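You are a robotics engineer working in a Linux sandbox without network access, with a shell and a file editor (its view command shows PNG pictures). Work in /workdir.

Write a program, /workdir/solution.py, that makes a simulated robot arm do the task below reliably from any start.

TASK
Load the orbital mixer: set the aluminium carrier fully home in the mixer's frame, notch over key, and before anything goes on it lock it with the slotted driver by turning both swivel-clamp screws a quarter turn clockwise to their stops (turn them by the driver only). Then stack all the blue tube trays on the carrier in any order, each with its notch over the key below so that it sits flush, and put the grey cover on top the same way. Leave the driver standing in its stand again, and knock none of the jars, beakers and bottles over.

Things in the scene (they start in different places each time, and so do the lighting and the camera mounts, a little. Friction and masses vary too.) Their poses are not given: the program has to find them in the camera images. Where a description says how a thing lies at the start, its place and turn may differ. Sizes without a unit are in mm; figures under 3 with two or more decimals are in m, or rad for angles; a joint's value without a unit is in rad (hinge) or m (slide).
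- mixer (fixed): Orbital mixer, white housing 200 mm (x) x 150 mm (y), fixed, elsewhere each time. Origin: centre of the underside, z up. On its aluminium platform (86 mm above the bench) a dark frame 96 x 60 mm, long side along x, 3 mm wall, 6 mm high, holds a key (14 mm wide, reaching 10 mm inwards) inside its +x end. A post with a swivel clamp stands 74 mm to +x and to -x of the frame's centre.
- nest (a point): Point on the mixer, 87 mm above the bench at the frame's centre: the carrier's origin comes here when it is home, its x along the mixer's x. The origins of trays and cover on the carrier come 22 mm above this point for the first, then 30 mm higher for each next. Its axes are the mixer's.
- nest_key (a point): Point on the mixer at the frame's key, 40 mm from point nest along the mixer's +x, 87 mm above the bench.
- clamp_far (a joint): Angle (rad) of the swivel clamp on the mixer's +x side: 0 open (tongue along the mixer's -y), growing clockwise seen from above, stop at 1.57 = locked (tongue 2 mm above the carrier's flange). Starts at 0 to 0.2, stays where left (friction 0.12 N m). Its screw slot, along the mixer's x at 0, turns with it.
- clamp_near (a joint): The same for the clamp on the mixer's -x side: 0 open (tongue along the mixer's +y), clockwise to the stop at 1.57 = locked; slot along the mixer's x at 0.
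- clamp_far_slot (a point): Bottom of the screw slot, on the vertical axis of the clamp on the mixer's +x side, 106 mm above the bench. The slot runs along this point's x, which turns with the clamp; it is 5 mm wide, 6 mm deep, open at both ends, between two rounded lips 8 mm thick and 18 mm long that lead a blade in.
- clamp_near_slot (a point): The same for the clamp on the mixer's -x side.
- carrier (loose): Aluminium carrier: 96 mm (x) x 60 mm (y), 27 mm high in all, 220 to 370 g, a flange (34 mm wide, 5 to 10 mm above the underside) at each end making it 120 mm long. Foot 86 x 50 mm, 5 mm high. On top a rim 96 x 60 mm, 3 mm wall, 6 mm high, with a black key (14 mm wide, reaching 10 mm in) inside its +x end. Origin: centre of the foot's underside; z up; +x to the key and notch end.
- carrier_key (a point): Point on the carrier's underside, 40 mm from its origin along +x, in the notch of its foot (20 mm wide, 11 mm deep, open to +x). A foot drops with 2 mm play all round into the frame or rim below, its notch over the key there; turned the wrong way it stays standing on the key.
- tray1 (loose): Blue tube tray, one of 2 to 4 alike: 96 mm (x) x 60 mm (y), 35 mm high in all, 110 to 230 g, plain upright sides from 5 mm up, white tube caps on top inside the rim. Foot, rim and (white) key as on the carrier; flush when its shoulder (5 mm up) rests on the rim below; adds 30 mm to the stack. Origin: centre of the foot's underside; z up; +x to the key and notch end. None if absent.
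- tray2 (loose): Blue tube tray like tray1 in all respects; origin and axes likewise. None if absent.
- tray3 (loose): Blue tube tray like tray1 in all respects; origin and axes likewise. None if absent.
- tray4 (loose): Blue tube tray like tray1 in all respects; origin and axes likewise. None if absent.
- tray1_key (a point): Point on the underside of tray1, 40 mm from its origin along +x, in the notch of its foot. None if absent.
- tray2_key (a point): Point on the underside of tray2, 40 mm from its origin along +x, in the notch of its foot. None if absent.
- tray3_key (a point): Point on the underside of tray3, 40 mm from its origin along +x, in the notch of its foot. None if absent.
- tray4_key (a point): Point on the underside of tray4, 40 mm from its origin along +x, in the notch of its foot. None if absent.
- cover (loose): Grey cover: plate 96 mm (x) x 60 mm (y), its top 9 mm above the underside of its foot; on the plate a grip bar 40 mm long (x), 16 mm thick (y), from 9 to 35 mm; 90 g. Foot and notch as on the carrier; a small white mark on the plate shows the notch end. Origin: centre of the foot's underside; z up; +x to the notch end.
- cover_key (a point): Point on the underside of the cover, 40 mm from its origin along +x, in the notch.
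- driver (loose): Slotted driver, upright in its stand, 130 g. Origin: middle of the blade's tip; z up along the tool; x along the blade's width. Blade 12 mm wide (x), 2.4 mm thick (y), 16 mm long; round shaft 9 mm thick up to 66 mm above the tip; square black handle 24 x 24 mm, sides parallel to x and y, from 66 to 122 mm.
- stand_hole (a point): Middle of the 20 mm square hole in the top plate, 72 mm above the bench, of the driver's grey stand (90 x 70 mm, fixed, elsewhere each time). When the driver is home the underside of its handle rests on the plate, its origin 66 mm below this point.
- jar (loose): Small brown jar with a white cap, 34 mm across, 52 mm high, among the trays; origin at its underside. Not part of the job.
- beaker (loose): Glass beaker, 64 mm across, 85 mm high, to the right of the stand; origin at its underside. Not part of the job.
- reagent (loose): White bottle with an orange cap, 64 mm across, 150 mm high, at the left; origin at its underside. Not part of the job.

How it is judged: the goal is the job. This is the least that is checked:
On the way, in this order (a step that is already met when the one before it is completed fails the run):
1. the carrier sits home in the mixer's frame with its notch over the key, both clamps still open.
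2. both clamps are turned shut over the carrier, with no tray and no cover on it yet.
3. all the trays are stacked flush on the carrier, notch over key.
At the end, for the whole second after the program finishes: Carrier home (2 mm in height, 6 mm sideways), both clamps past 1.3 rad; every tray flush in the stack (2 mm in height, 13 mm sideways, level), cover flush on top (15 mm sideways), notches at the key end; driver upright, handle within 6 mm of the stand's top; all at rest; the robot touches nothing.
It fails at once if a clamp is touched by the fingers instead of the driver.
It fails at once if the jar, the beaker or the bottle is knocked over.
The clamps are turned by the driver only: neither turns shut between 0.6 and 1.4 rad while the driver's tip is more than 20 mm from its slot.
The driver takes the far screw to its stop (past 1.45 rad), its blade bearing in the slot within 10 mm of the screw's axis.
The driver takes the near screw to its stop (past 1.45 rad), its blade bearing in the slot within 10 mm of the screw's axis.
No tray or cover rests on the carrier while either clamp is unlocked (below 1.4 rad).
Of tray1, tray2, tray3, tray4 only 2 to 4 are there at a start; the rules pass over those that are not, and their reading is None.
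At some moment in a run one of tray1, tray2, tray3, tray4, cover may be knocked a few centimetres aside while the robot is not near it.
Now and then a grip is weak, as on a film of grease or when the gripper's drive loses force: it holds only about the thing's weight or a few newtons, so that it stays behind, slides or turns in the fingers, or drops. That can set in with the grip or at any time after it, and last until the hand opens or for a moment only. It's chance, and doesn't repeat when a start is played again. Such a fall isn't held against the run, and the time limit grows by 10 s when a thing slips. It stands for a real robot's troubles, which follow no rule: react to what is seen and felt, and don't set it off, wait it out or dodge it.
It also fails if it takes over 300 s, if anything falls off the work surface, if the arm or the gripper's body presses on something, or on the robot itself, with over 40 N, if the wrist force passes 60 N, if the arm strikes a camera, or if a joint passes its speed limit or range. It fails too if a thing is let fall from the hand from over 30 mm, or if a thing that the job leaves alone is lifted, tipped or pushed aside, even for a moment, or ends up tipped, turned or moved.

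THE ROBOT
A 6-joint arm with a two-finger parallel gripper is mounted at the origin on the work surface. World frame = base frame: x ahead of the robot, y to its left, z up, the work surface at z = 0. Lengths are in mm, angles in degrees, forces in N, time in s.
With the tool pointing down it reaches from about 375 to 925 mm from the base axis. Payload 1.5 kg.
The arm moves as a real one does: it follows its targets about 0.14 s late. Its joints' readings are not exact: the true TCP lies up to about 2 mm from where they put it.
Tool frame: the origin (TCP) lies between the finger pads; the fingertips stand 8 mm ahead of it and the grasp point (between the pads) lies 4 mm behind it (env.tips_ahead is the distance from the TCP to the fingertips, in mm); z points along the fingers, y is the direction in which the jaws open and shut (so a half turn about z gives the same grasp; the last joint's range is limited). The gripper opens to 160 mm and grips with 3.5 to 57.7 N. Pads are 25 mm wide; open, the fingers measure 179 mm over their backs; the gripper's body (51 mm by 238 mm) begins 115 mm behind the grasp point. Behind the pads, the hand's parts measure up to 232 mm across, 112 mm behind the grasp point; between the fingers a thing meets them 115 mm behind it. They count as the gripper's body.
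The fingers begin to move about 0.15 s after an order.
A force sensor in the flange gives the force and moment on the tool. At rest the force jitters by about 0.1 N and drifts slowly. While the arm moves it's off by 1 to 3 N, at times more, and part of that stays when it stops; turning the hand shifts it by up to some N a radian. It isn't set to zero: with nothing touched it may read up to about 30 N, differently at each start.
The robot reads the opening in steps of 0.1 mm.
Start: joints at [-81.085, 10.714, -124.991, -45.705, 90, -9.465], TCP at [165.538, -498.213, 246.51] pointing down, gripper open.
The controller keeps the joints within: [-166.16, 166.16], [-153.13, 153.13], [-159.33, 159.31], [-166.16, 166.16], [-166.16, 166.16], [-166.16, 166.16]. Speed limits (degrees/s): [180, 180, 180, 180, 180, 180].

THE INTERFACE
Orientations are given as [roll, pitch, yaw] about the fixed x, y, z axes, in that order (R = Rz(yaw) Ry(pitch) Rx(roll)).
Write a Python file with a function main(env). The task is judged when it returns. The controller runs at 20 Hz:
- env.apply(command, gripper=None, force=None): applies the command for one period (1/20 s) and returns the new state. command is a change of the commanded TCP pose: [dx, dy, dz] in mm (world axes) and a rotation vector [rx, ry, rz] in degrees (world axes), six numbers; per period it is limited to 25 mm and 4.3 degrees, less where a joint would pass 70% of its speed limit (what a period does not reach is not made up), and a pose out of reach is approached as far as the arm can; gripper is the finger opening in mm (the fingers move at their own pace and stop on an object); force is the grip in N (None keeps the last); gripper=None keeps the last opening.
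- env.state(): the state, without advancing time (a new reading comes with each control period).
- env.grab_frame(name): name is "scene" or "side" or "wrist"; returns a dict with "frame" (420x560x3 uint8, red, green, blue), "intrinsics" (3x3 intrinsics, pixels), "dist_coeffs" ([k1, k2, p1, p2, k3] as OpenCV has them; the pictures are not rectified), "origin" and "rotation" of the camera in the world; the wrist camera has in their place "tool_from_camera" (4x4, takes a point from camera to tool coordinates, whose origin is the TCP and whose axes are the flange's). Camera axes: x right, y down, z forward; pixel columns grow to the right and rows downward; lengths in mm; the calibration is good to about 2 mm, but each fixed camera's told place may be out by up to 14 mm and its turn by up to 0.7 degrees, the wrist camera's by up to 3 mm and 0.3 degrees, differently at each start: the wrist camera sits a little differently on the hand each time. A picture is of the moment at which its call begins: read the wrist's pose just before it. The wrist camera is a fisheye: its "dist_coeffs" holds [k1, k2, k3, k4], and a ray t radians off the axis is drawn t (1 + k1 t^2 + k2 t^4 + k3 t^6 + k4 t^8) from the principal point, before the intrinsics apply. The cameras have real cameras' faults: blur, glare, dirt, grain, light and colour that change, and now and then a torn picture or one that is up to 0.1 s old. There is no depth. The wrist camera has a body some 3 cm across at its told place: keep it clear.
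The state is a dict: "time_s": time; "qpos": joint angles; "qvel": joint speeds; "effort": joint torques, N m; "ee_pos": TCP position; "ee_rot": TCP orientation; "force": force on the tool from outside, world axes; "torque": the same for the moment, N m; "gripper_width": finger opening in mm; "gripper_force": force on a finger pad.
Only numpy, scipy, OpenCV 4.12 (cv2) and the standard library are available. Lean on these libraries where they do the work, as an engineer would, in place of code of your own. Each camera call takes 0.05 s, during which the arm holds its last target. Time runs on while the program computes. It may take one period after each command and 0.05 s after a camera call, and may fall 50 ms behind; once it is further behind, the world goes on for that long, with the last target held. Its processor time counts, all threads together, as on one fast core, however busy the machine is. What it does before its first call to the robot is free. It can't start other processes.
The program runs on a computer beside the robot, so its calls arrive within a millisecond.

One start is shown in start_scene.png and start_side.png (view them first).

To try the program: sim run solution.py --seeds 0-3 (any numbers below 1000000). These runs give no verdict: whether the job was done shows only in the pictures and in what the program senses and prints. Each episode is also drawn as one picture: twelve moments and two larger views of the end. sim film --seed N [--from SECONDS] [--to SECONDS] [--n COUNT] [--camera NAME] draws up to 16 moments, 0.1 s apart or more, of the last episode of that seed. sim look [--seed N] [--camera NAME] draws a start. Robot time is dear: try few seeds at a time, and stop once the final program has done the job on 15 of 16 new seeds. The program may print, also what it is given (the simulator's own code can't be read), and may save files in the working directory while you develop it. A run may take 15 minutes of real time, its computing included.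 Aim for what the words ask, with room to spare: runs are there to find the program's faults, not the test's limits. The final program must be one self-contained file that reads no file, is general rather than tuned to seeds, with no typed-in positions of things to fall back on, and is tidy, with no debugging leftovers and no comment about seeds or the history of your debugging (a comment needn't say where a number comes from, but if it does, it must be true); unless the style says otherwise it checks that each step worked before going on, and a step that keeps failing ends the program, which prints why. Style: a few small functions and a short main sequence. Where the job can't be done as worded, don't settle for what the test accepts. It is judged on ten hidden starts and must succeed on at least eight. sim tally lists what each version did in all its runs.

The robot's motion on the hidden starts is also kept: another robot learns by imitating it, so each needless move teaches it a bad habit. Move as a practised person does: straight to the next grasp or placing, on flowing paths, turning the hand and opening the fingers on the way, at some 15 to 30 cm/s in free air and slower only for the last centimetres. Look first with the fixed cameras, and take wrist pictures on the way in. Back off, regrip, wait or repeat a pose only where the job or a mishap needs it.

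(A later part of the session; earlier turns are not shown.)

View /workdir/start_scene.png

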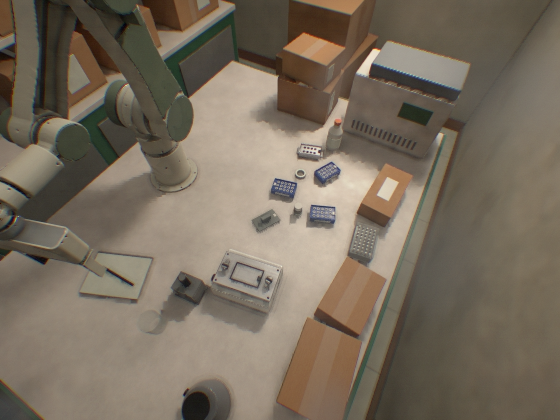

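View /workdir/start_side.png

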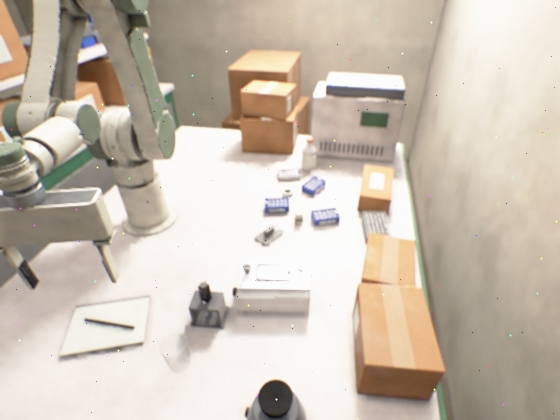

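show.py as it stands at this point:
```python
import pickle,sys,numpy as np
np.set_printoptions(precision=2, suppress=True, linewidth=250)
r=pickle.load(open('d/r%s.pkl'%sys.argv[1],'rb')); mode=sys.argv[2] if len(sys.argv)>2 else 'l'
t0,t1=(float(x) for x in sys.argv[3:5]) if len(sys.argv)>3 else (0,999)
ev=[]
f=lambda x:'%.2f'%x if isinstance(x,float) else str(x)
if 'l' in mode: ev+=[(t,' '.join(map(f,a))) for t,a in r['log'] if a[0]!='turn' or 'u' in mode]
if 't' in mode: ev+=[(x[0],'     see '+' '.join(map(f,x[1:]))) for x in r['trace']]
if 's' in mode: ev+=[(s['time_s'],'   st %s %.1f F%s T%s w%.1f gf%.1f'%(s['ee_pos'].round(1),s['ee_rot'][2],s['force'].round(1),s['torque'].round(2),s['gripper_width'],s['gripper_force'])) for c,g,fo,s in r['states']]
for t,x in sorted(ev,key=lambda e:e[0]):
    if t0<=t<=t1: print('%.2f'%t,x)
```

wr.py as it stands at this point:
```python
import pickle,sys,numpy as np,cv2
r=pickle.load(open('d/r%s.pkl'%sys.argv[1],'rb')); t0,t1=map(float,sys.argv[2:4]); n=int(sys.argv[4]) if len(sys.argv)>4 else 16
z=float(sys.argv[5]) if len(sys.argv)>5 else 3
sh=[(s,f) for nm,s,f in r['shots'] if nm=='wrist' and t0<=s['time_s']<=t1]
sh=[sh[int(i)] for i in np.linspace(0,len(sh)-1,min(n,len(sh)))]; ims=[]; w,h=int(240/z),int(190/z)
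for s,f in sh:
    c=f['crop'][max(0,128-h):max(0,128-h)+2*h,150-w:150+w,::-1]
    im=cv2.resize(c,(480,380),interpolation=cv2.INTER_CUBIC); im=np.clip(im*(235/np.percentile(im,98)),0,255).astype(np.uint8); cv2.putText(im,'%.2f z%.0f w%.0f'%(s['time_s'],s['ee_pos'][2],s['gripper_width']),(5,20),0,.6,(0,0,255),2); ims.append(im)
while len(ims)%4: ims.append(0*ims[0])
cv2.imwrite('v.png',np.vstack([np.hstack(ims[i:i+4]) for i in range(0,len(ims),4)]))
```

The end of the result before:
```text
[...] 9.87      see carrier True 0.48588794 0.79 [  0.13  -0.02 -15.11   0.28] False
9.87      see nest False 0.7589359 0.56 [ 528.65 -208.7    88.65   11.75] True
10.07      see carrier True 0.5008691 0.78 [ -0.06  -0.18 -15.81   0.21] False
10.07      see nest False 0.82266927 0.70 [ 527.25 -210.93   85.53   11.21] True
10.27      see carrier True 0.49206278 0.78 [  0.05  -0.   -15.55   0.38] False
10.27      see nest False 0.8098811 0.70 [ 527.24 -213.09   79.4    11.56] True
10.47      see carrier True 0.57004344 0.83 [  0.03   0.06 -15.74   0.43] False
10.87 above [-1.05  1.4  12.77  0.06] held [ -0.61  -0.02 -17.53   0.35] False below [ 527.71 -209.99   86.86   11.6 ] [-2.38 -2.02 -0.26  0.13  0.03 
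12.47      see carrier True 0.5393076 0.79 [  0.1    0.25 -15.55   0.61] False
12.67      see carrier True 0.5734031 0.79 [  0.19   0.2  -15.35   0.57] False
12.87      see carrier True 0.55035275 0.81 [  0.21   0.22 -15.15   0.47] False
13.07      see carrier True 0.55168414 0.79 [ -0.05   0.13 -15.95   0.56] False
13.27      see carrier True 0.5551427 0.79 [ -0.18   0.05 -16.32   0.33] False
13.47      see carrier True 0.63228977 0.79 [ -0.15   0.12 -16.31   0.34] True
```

```bash
cd /workdir && python3 show.py 307 lt 92 104 | cut -c1-250;  python3 wr.py 307 7.5 13 4 3; cp v.png v1.png; python3 wr.py 307 92 103 12 3; python3 -c "
import cv2,numpy as np
cv2.imwrite('v.png',np.vstack([cv2.imread('v1.png'),cv2.imread('v.png')]))"; cat rp.py; cat shim.py
```

View /workdir/v.png

```text
92.13      see cover False 0.8406064 0.80 [426.5  -20.56  11.69 -58.08] True
92.73 at grip cover [ 2.96 -0.71  1.13  0.02] [424.42 -18.83   0.03 -57.48] [-2.25 -2.47  0.42  0.07 -0.16  0.97]
93.23      see cover True 0.66950107 0.72 [ -0.17  -0.04 -20.57  -0.84] True
93.43      see cover True 0.6997433 0.77 [  0.26  -0.16 -19.7   -0.34] True
93.63      see cover True 0.6449879 0.76 [  0.44   0.35 -15.75  -1.31] True
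93.63      see tray False 0.09614715 0.00 [ 535.04 -223.04  199.     16.12] False
93.83      see cover True 0.66433585 0.81 [  0.87   0.77 -11.76  -1.68] True
93.83      see tray False 0.014954794 0.00 [ 542.54 -213.04  199.      8.12] False
94.03      see cover True 0.72909725 0.82 [  1.1    0.76 -12.54  -1.81] True
94.03      see tray False 0.11395204 0.01 [ 532.46 -220.2   198.58   20.17] False
94.23      see cover True 0.75678605 0.83 [  0.97   0.22 -13.41  -0.98] True
94.23      see tray False 0.21653165 0.21 [ 531.47 -209.63  196.68   12.07] False
94.43      see cover True 0.79032254 0.82 [  1.15   0.2  -12.56  -1.  ] True
94.43      see tray False 0.6434392 0.56 [ 531.18 -213.96  198.55   13.45] True
94.63      see cover True 0.7883035 0.80 [  1.08   0.28 -12.11  -0.92] True
94.63      see tray False 0.7146089 0.68 [ 532.03 -213.95  198.51   13.38] True
94.83      see cover True 0.70786506 0.77 [  0.8   -0.05 -15.21  -0.6 ] True
94.83      see tray False 0.7281697 0.68 [ 531.68 -212.87  199.56   13.06] True
95.03      see cover True 0.60731995 0.71 [  0.35  -0.2  -19.98  -0.78] False
95.03      see tray False 0.79262626 0.67 [ 531.55 -212.93  199.81   12.81] True
95.23      see cover True 0.47124627 0.65 [  1.2   -0.16 -17.08  -0.63] False
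95.23      see tray False 0.8187096 0.67 [ 531.56 -212.9   199.89   12.49] True
95.43      see cover True 0.38680625 0.56 [  1.55  -0.74 -17.19   0.2 ] False
95.43      see tray False 0.86293733 0.73 [ 531.74 -213.16  200.09   12.46] True
95.63      see cover True 0.38434273 0.57 [  1.68  -1.03 -14.76   0.66] False
95.98 above [-3.87  2.59 17.3  -0.25] held [ -0.54  -0.03 -21.99  -0.86] False below [ 531.66 -213.25  199.06   12.9 ] [-2.38 -2.55  0.48  0.05 -0.15  0.94]
96.13      see cover True 0.65751433 0.53 [  0.88   0.56 -20.75  -1.94] True
96.33      see cover True 0.59627426 0.74 [ -0.54  -2.28 -27.57   1.82] False
96.53      see cover True 0.40576115 0.55 [  1.71  -0.42 -13.53  -0.16] False
96.73      see cover True 0.34708518 0.59 [  1.86  -0.9  -16.54   0.29] False
96.93      see cover True 0.47429824 0.64 [  1.13  -0.46 -17.96  -0.41] False
97.13      see cover True 0.59638846 0.70 [  0.78  -0.32 -18.67  -0.46] False
97.33      see cover True 0.7249774 0.77 [  1.06   0.08 -15.48  -0.72] True
97.53      see cover True 0.7794994 0.80 [  1.23   0.26 -12.08  -0.92] True
97.73      see cover True 0.7679229 0.82 [  1.11   0.27 -12.89  -1.03] True
97.93      see cover True 0.72934234 0.82 [  1.17   0.27 -12.9   -1.09] True
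99.78 MISHAP it had turned in the fingers
101.13 find_again [(np.float32(0.850508), array([423.1 , -17.38,   0.  , -60.  ])), (np.float32(0.85098946), array([428.1 , -22.38,  30.  , -60.  ])), (np.float32(0.654385), array([ 458.1 , -162.38,   30.  , -162.  ])), (np.float32(0.642727), array([
101.13 grip cover [423.1  -17.38   8.   -60.  ] (np.float64(84.44780823529443), array([ 0.,  0., 21.,  0.]), 16)
101.53      see cover False 0.8406029 0.79 [425.61 -21.09  19.73 -57.93] True
101.72      see cover False 0.8619026 0.85 [424.49 -19.63  10.3  -57.9 ] True
101.92      see cover False 0.8492305 0.82 [425.4  -18.91   9.9  -60.38] True
102.12      see cover False 0.8474667 0.84 [425.13 -18.65   6.43 -60.2 ] True
102.33      see cover False 0.840728 0.82 [426.37 -19.32  15.84 -60.41] True
102.92 at grip cover [-1.08  0.2  -0.84  0.01] [424.36 -19.09   8.04 -58.41] [-2.37 -2.56  0.49  0.05 -0.15  0.94]
103.42      see cover True 0.7154605 0.70 [ -0.44  -0.16 -26.39  -0.33] True
103.62      see cover True 0.7209002 0.77 [ -0.37  -0.32 -25.69  -0.04] True
103.83      see cover True 0.69082904 0.78 [ -0.48  -0.13 -24.04  -0.26] True
103.83      see tray False 0.0796951 0.06 [ 515.58 -222.42  198.83   -0.7 ] False
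exec(open('a.py').read()); exec(open('b.py').read())
import pickle,sys
np.set_printoptions(precision=2,suppress=True,linewidth=220)
def LOG(*a): pass
TRACE=LOG
def rec(seed): return pickle.load(open('d/r%s.pkl'%seed,'rb'))
def shots(r,t0=0,t1=999):
    for n,s,f in r['shots']:
        if n=='wrist' and t0<=s['time_s']<=t1:
            if 'crop' in f:
                im=np.zeros((420,560,3),np.uint8); im[90:290,130:430]=f['crop']; f=dict(f,frame=im)
            yield s,f
def picture(s,f,mount=np.array([0,0,0,0,0,.6]),held=False):
    class R(Robot):
        def __init__(o): o.state,o.mount,o.held=s,mount,None
    return R().wrist_picture(f,held)


# ======== development harness
import pickle, time as _time, traceback
np.set_printoptions(precision=2, suppress=True, linewidth=220)
_rec = {'states': [], 'shots': [], 'trace': [], 'log': []}
_now = [0]
def LOG(*a):
    _rec['log'].append((_now[0], [x.copy() if isinstance(x, np.ndarray) else x for x in a]))
def TRACE(t, score, share, pose, good):
    _rec['trace'].append((_now[0], t.kind, t.held, score, share, pose.copy(), good))
class _Env:
    def __init__(s, e): s.e = e; s.tips_ahead = e.tips_ahead
    def state(s): return s.e.state()
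    def apply(s, c, gripper=None, force=None):
        st = s.e.apply(c, gripper=gripper, force=force); _now[0] = st['time_s']; _rec['states'].append((list(c), gripper, force, st)); return st
    def grab_frame(s, n):
        st = s.e.state(); f = s.e.grab_frame(n); _rec['shots'].append((n, st, f)); return f
_main = main
def main(env):
    try: _main(_Env(env))
    except BaseException: print(traceback.format_exc()[-900:])
    n = _time.time_ns(); print('END', _now[0], 'FILE', n)
    for nm, st, f in _rec['shots']:
        if nm == 'wrist':
            f['crop'] = f['frame'][90:290, 130:430].copy(); del f['frame']
    pickle.dump(_rec, open('d/r_%d.pkl' % n, 'wb'))
def HOOK(*a): pass
```

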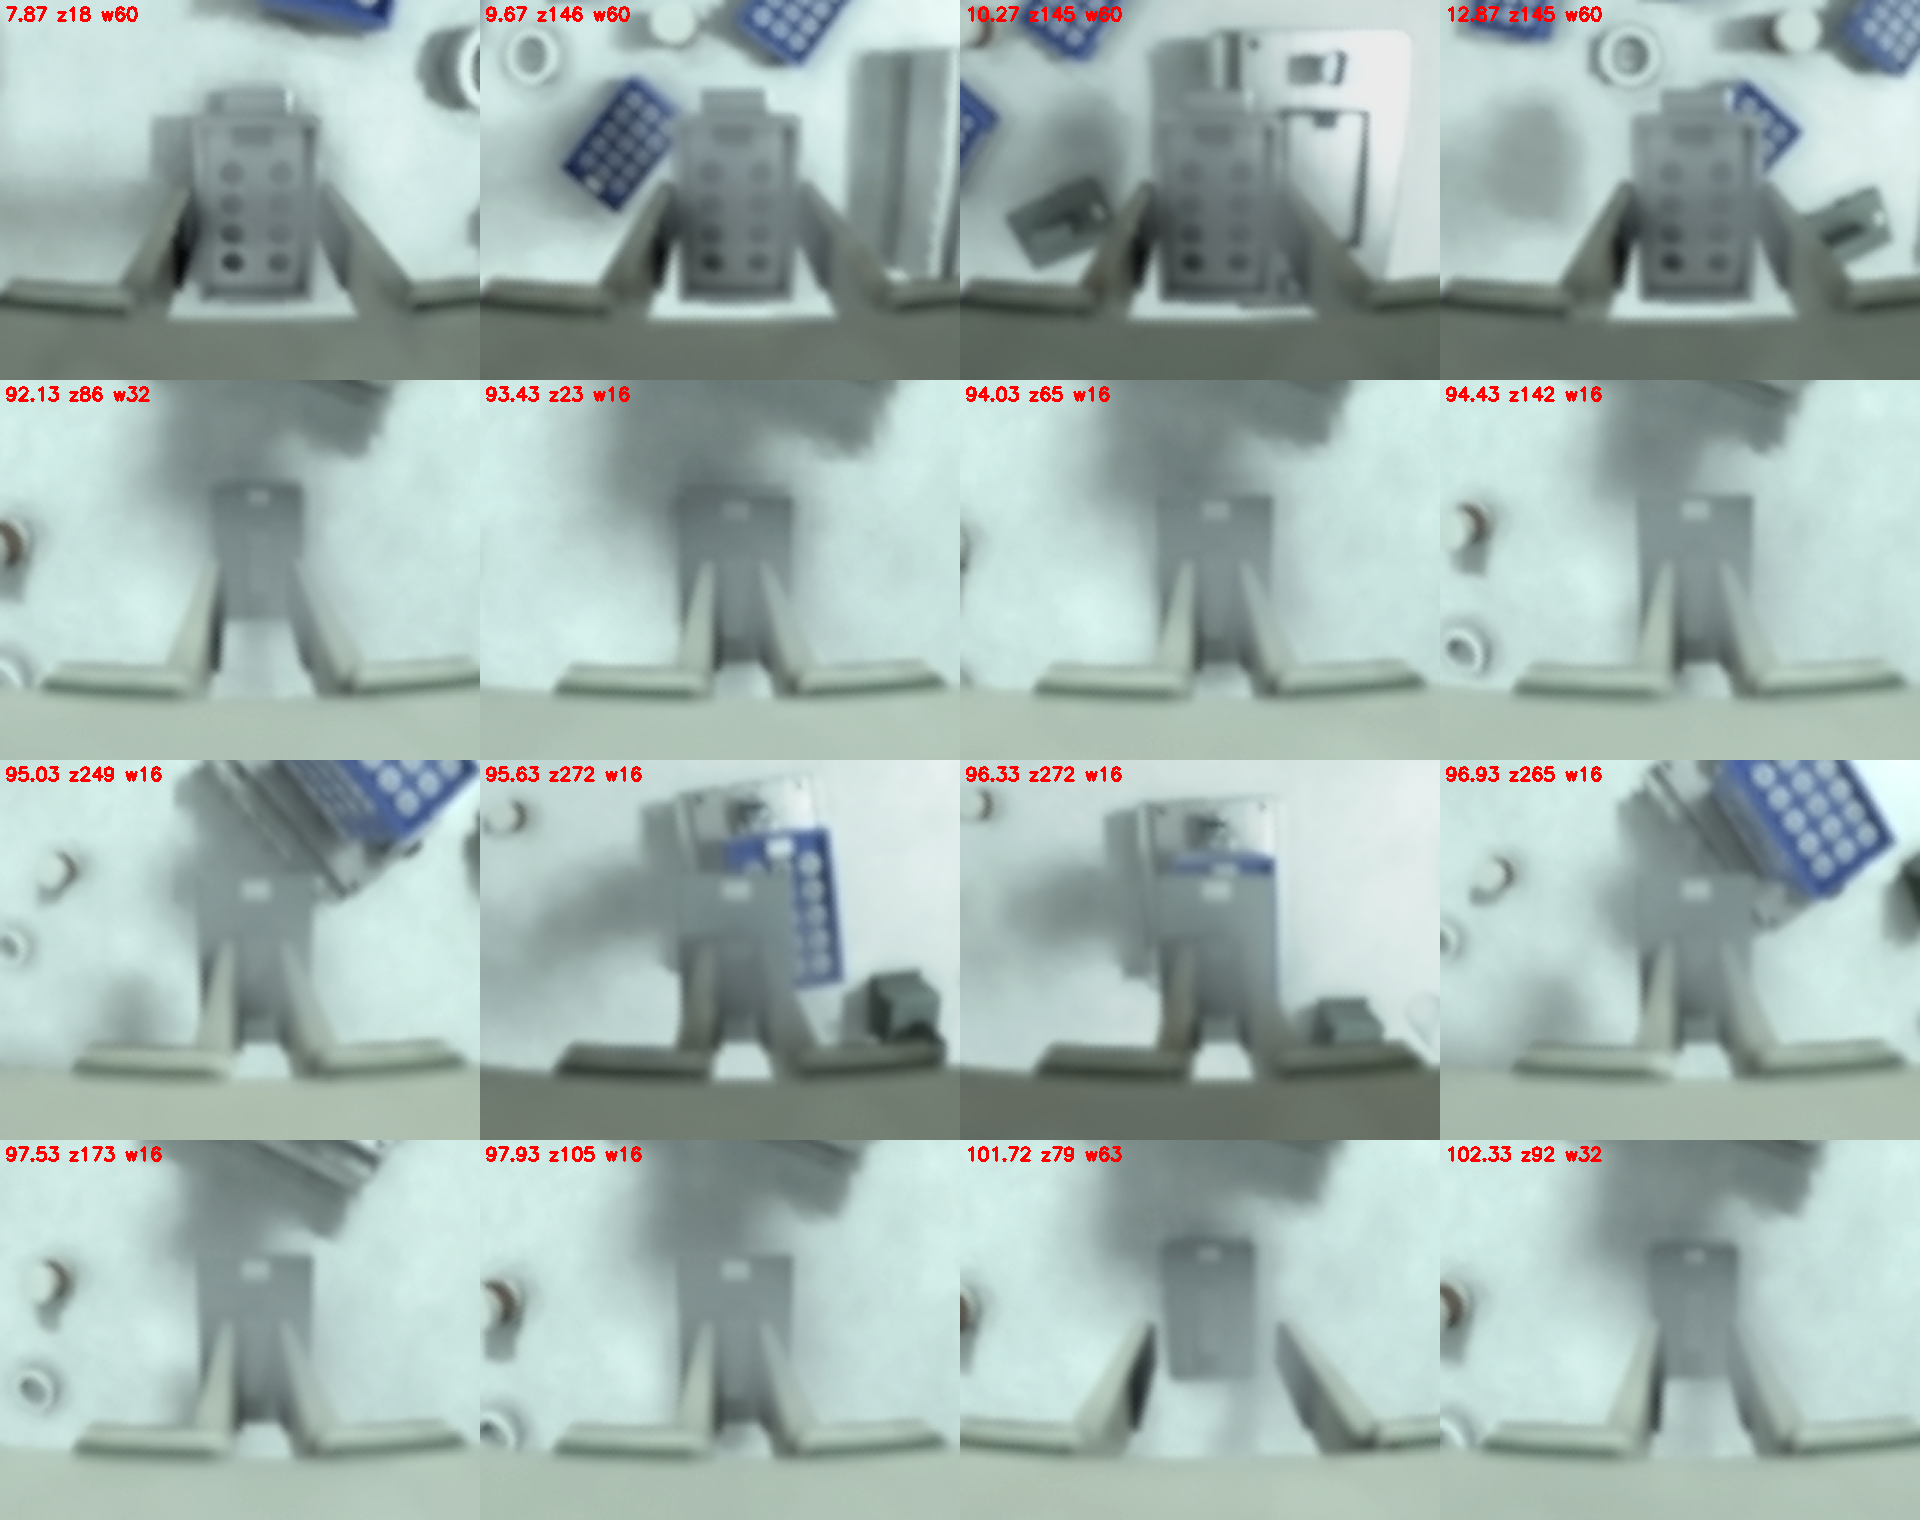

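```bash
cd /workdir && cat > chk.py <<'E'
import pickle,numpy as np
rows=[]
for s in [42,43,46,47,48,49,50,51,207,303,307]:
    r=pickle.load(open(f'd/r{s}.pkl','rb')); T=np.array([x[3]['time_s'] for x in r['states']]); P=np.array([x[3]['ee_pos'] for x in r['states']]); G=np.array([x[3]['gripper_force'] for x in r['states']])
    cur=None
    for t,a in r['log']:
        if a[0]=='at grip' and a[1]!='stand':
            i=np.searchsorted(T,t-1e-6); j=i+1+np.argmax(G[i+1:]>20)+1; cur=(a[1],P[j]-P[i],P[i,2],P[j,2],a[3][2])
        if a[0]=='REGRIP': cur=None
        if a[0]=='above' and cur: ab=a
        if a[0]=='landed' and cur:
            if not ab[4] and cur[4]<1: rows.append((a[3][2],a[3][2]-cur[1][2],*cur[1]));print(s,cur[0],np.round(rows[-1],2))
            cur=None
r=np.array(rows); print(np.median(r,0), r.std(0))
E
python3 chk.py | tail -50; python3 show.py 307 t | grep "tray True" | awk '{print $5}' | sort | head -3; grep -n "def grip" -A14 b.py a.py; grep -n "\.grip(" a.py b.py; grep -n "LEAST_SCORE\[self.kind\]" -B3 -A3 a.py
```

```text
42 cover [-1.43 -0.37 -1.44  0.92 -1.05]
43 carrier [0.29 0.03 1.05 0.46 0.26]
43 tray [-0.08 -0.35  1.1  -0.35  0.27]
43 tray [-0.18 -0.41  1.13 -0.03  0.22]
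43 tray [0.57 0.11 1.07 0.33 0.46]
43 cover [-0.05 -0.56  1.28  0.16  0.5 ]
46 carrier [ 0.2  -0.07  1.22  0.16  0.27]
46 tray [-0.16 -0.43  1.06  0.24  0.26]
46 tray [ 0.29 -0.01  1.01  0.39  0.3 ]
46 cover [ 3.65  4.37 -1.55  0.67 -0.72]
47 carrier [3.43 3.17 1.33 0.06 0.25]
47 tray [ 0.02 -0.15  1.07 -1.05  0.18]
47 tray [-0.48 -0.25  0.3   0.37 -0.23]
47 tray [0.47 0.06 1.09 0.17 0.41]
47 tray [ 0.29 -0.16  1.03  0.33  0.45]
47 cover [ 0.21 -0.31  1.24 -0.06  0.51]
48 carrier [ 0.18 -0.01  1.22 -0.06  0.19]
48 tray [-0.41  0.22  0.4   0.04 -0.63]
48 tray [-0.16 -0.1   0.99  0.33 -0.06]
48 tray [-0.09 -0.29  1.14  0.07  0.21]
48 cover [-0.04 -0.57  1.27  0.33  0.53]
49 carrier [ 0.3  -0.02  1.32  0.05  0.32]
49 tray [ 0.11 -0.05  1.06 -0.57  0.16]
49 tray [-0.3  -0.54  1.23 -0.1   0.23]
49 tray [ 0.14 -0.11  1.07  0.44  0.24]
49 cover [-0.9  -0.51 -0.85  0.35 -0.39]
50 carrier [ 0.36 -0.03  1.57 -0.17  0.4 ]
50 tray [-0.11 -0.41  1.33 -0.86  0.3 ]
50 tray [-0.39 -0.62  1.05  0.27  0.22]
50 tray [ 0.08 -0.21  1.05  0.45  0.3 ]
50 cover [-0.1  -0.53  0.49 -0.07  0.43]
51 carrier [ 0.14 -0.22  1.66 -0.23  0.36]
51 tray [-0.45 -0.17  0.93 -0.45 -0.28]
51 tray [-0.29 -0.64  1.03  0.49  0.35]
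51 cover [-0.04 -0.33  1.11  0.29  0.3 ]
207 carrier [ 0.19 -0.05  1.19  0.22  0.24]
207 tray [ 0.16 -0.16  1.08  0.11  0.32]
207 tray [ 0.21 -0.22  1.09  0.31  0.43]
207 cover [-0.4  -0.4   1.18 -0.37  0.  ]
303 tray [ 0.7   0.28  1.23 -0.07  0.41]
303 tray [-3.77  0.13 -3.33  1.4  -3.91]
303 tray [-0.12  0.3   0.69 -0.12 -0.42]
303 tray [-0.13 -0.46  1.02  0.41  0.34]
303 cover [-1.35 -0.65 -1.63  0.6  -0.7 ]
307 carrier [ 0.55 -0.09  1.33  0.74  0.64]
307 tray [ 0.13 -0.09  1.11 -0.45  0.23]
307 tray [-0.22 -0.19  0.8   0.18 -0.04]
307 tray [-0.31 -0.72  1.11  0.14  0.41]
307 tray [ 0.1  -0.13  0.92  0.56  0.23]
[-0.03571871 -0.16924223  1.07283495  0.16466192  0.25719451] [0.94847307 0.81029087 0.90341606 0.41832865 0.65651076]
0.5596449
0.5599875
0.572098
b.py:425:    def grip(self, held):
b.py-426-        """Close the fingers on a thing."""
b.py-427-        self.opening, self.next_opening, self.squeeze = 0, None, held.squeeze
b.py-428-        for count in range(20):
b.py-429-            before = self.width
b.py-430-            self.tick()
b.py-431-            if count > 3 and abs(self.width - before) < 0.3:
b.py-432-                break
b.py-433-        if abs(self.width - held.width) > 2:
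b.py-434-            raise Mishap(f"the fingers closed to {self.width:.0f} mm, not {held.width} mm")
b.py-435-        self.held = held
b.py-436-
b.py-437-    def open(self, opening, *watched):
b.py-438-        self.opening, self.held = opening, None
b.py-439-        for _ in range(20):
b.py:490:    robot.grip(held.regripped())
b.py:583:    robot.grip(Held(thing.kind, compose(invert(robot.pose), thing.pose) * [1, 0, 1, 1], choice[1]))
b.py:716:    robot.grip(HeldDriver(0, robot.pose[2] - DRIVER_HOME))
```

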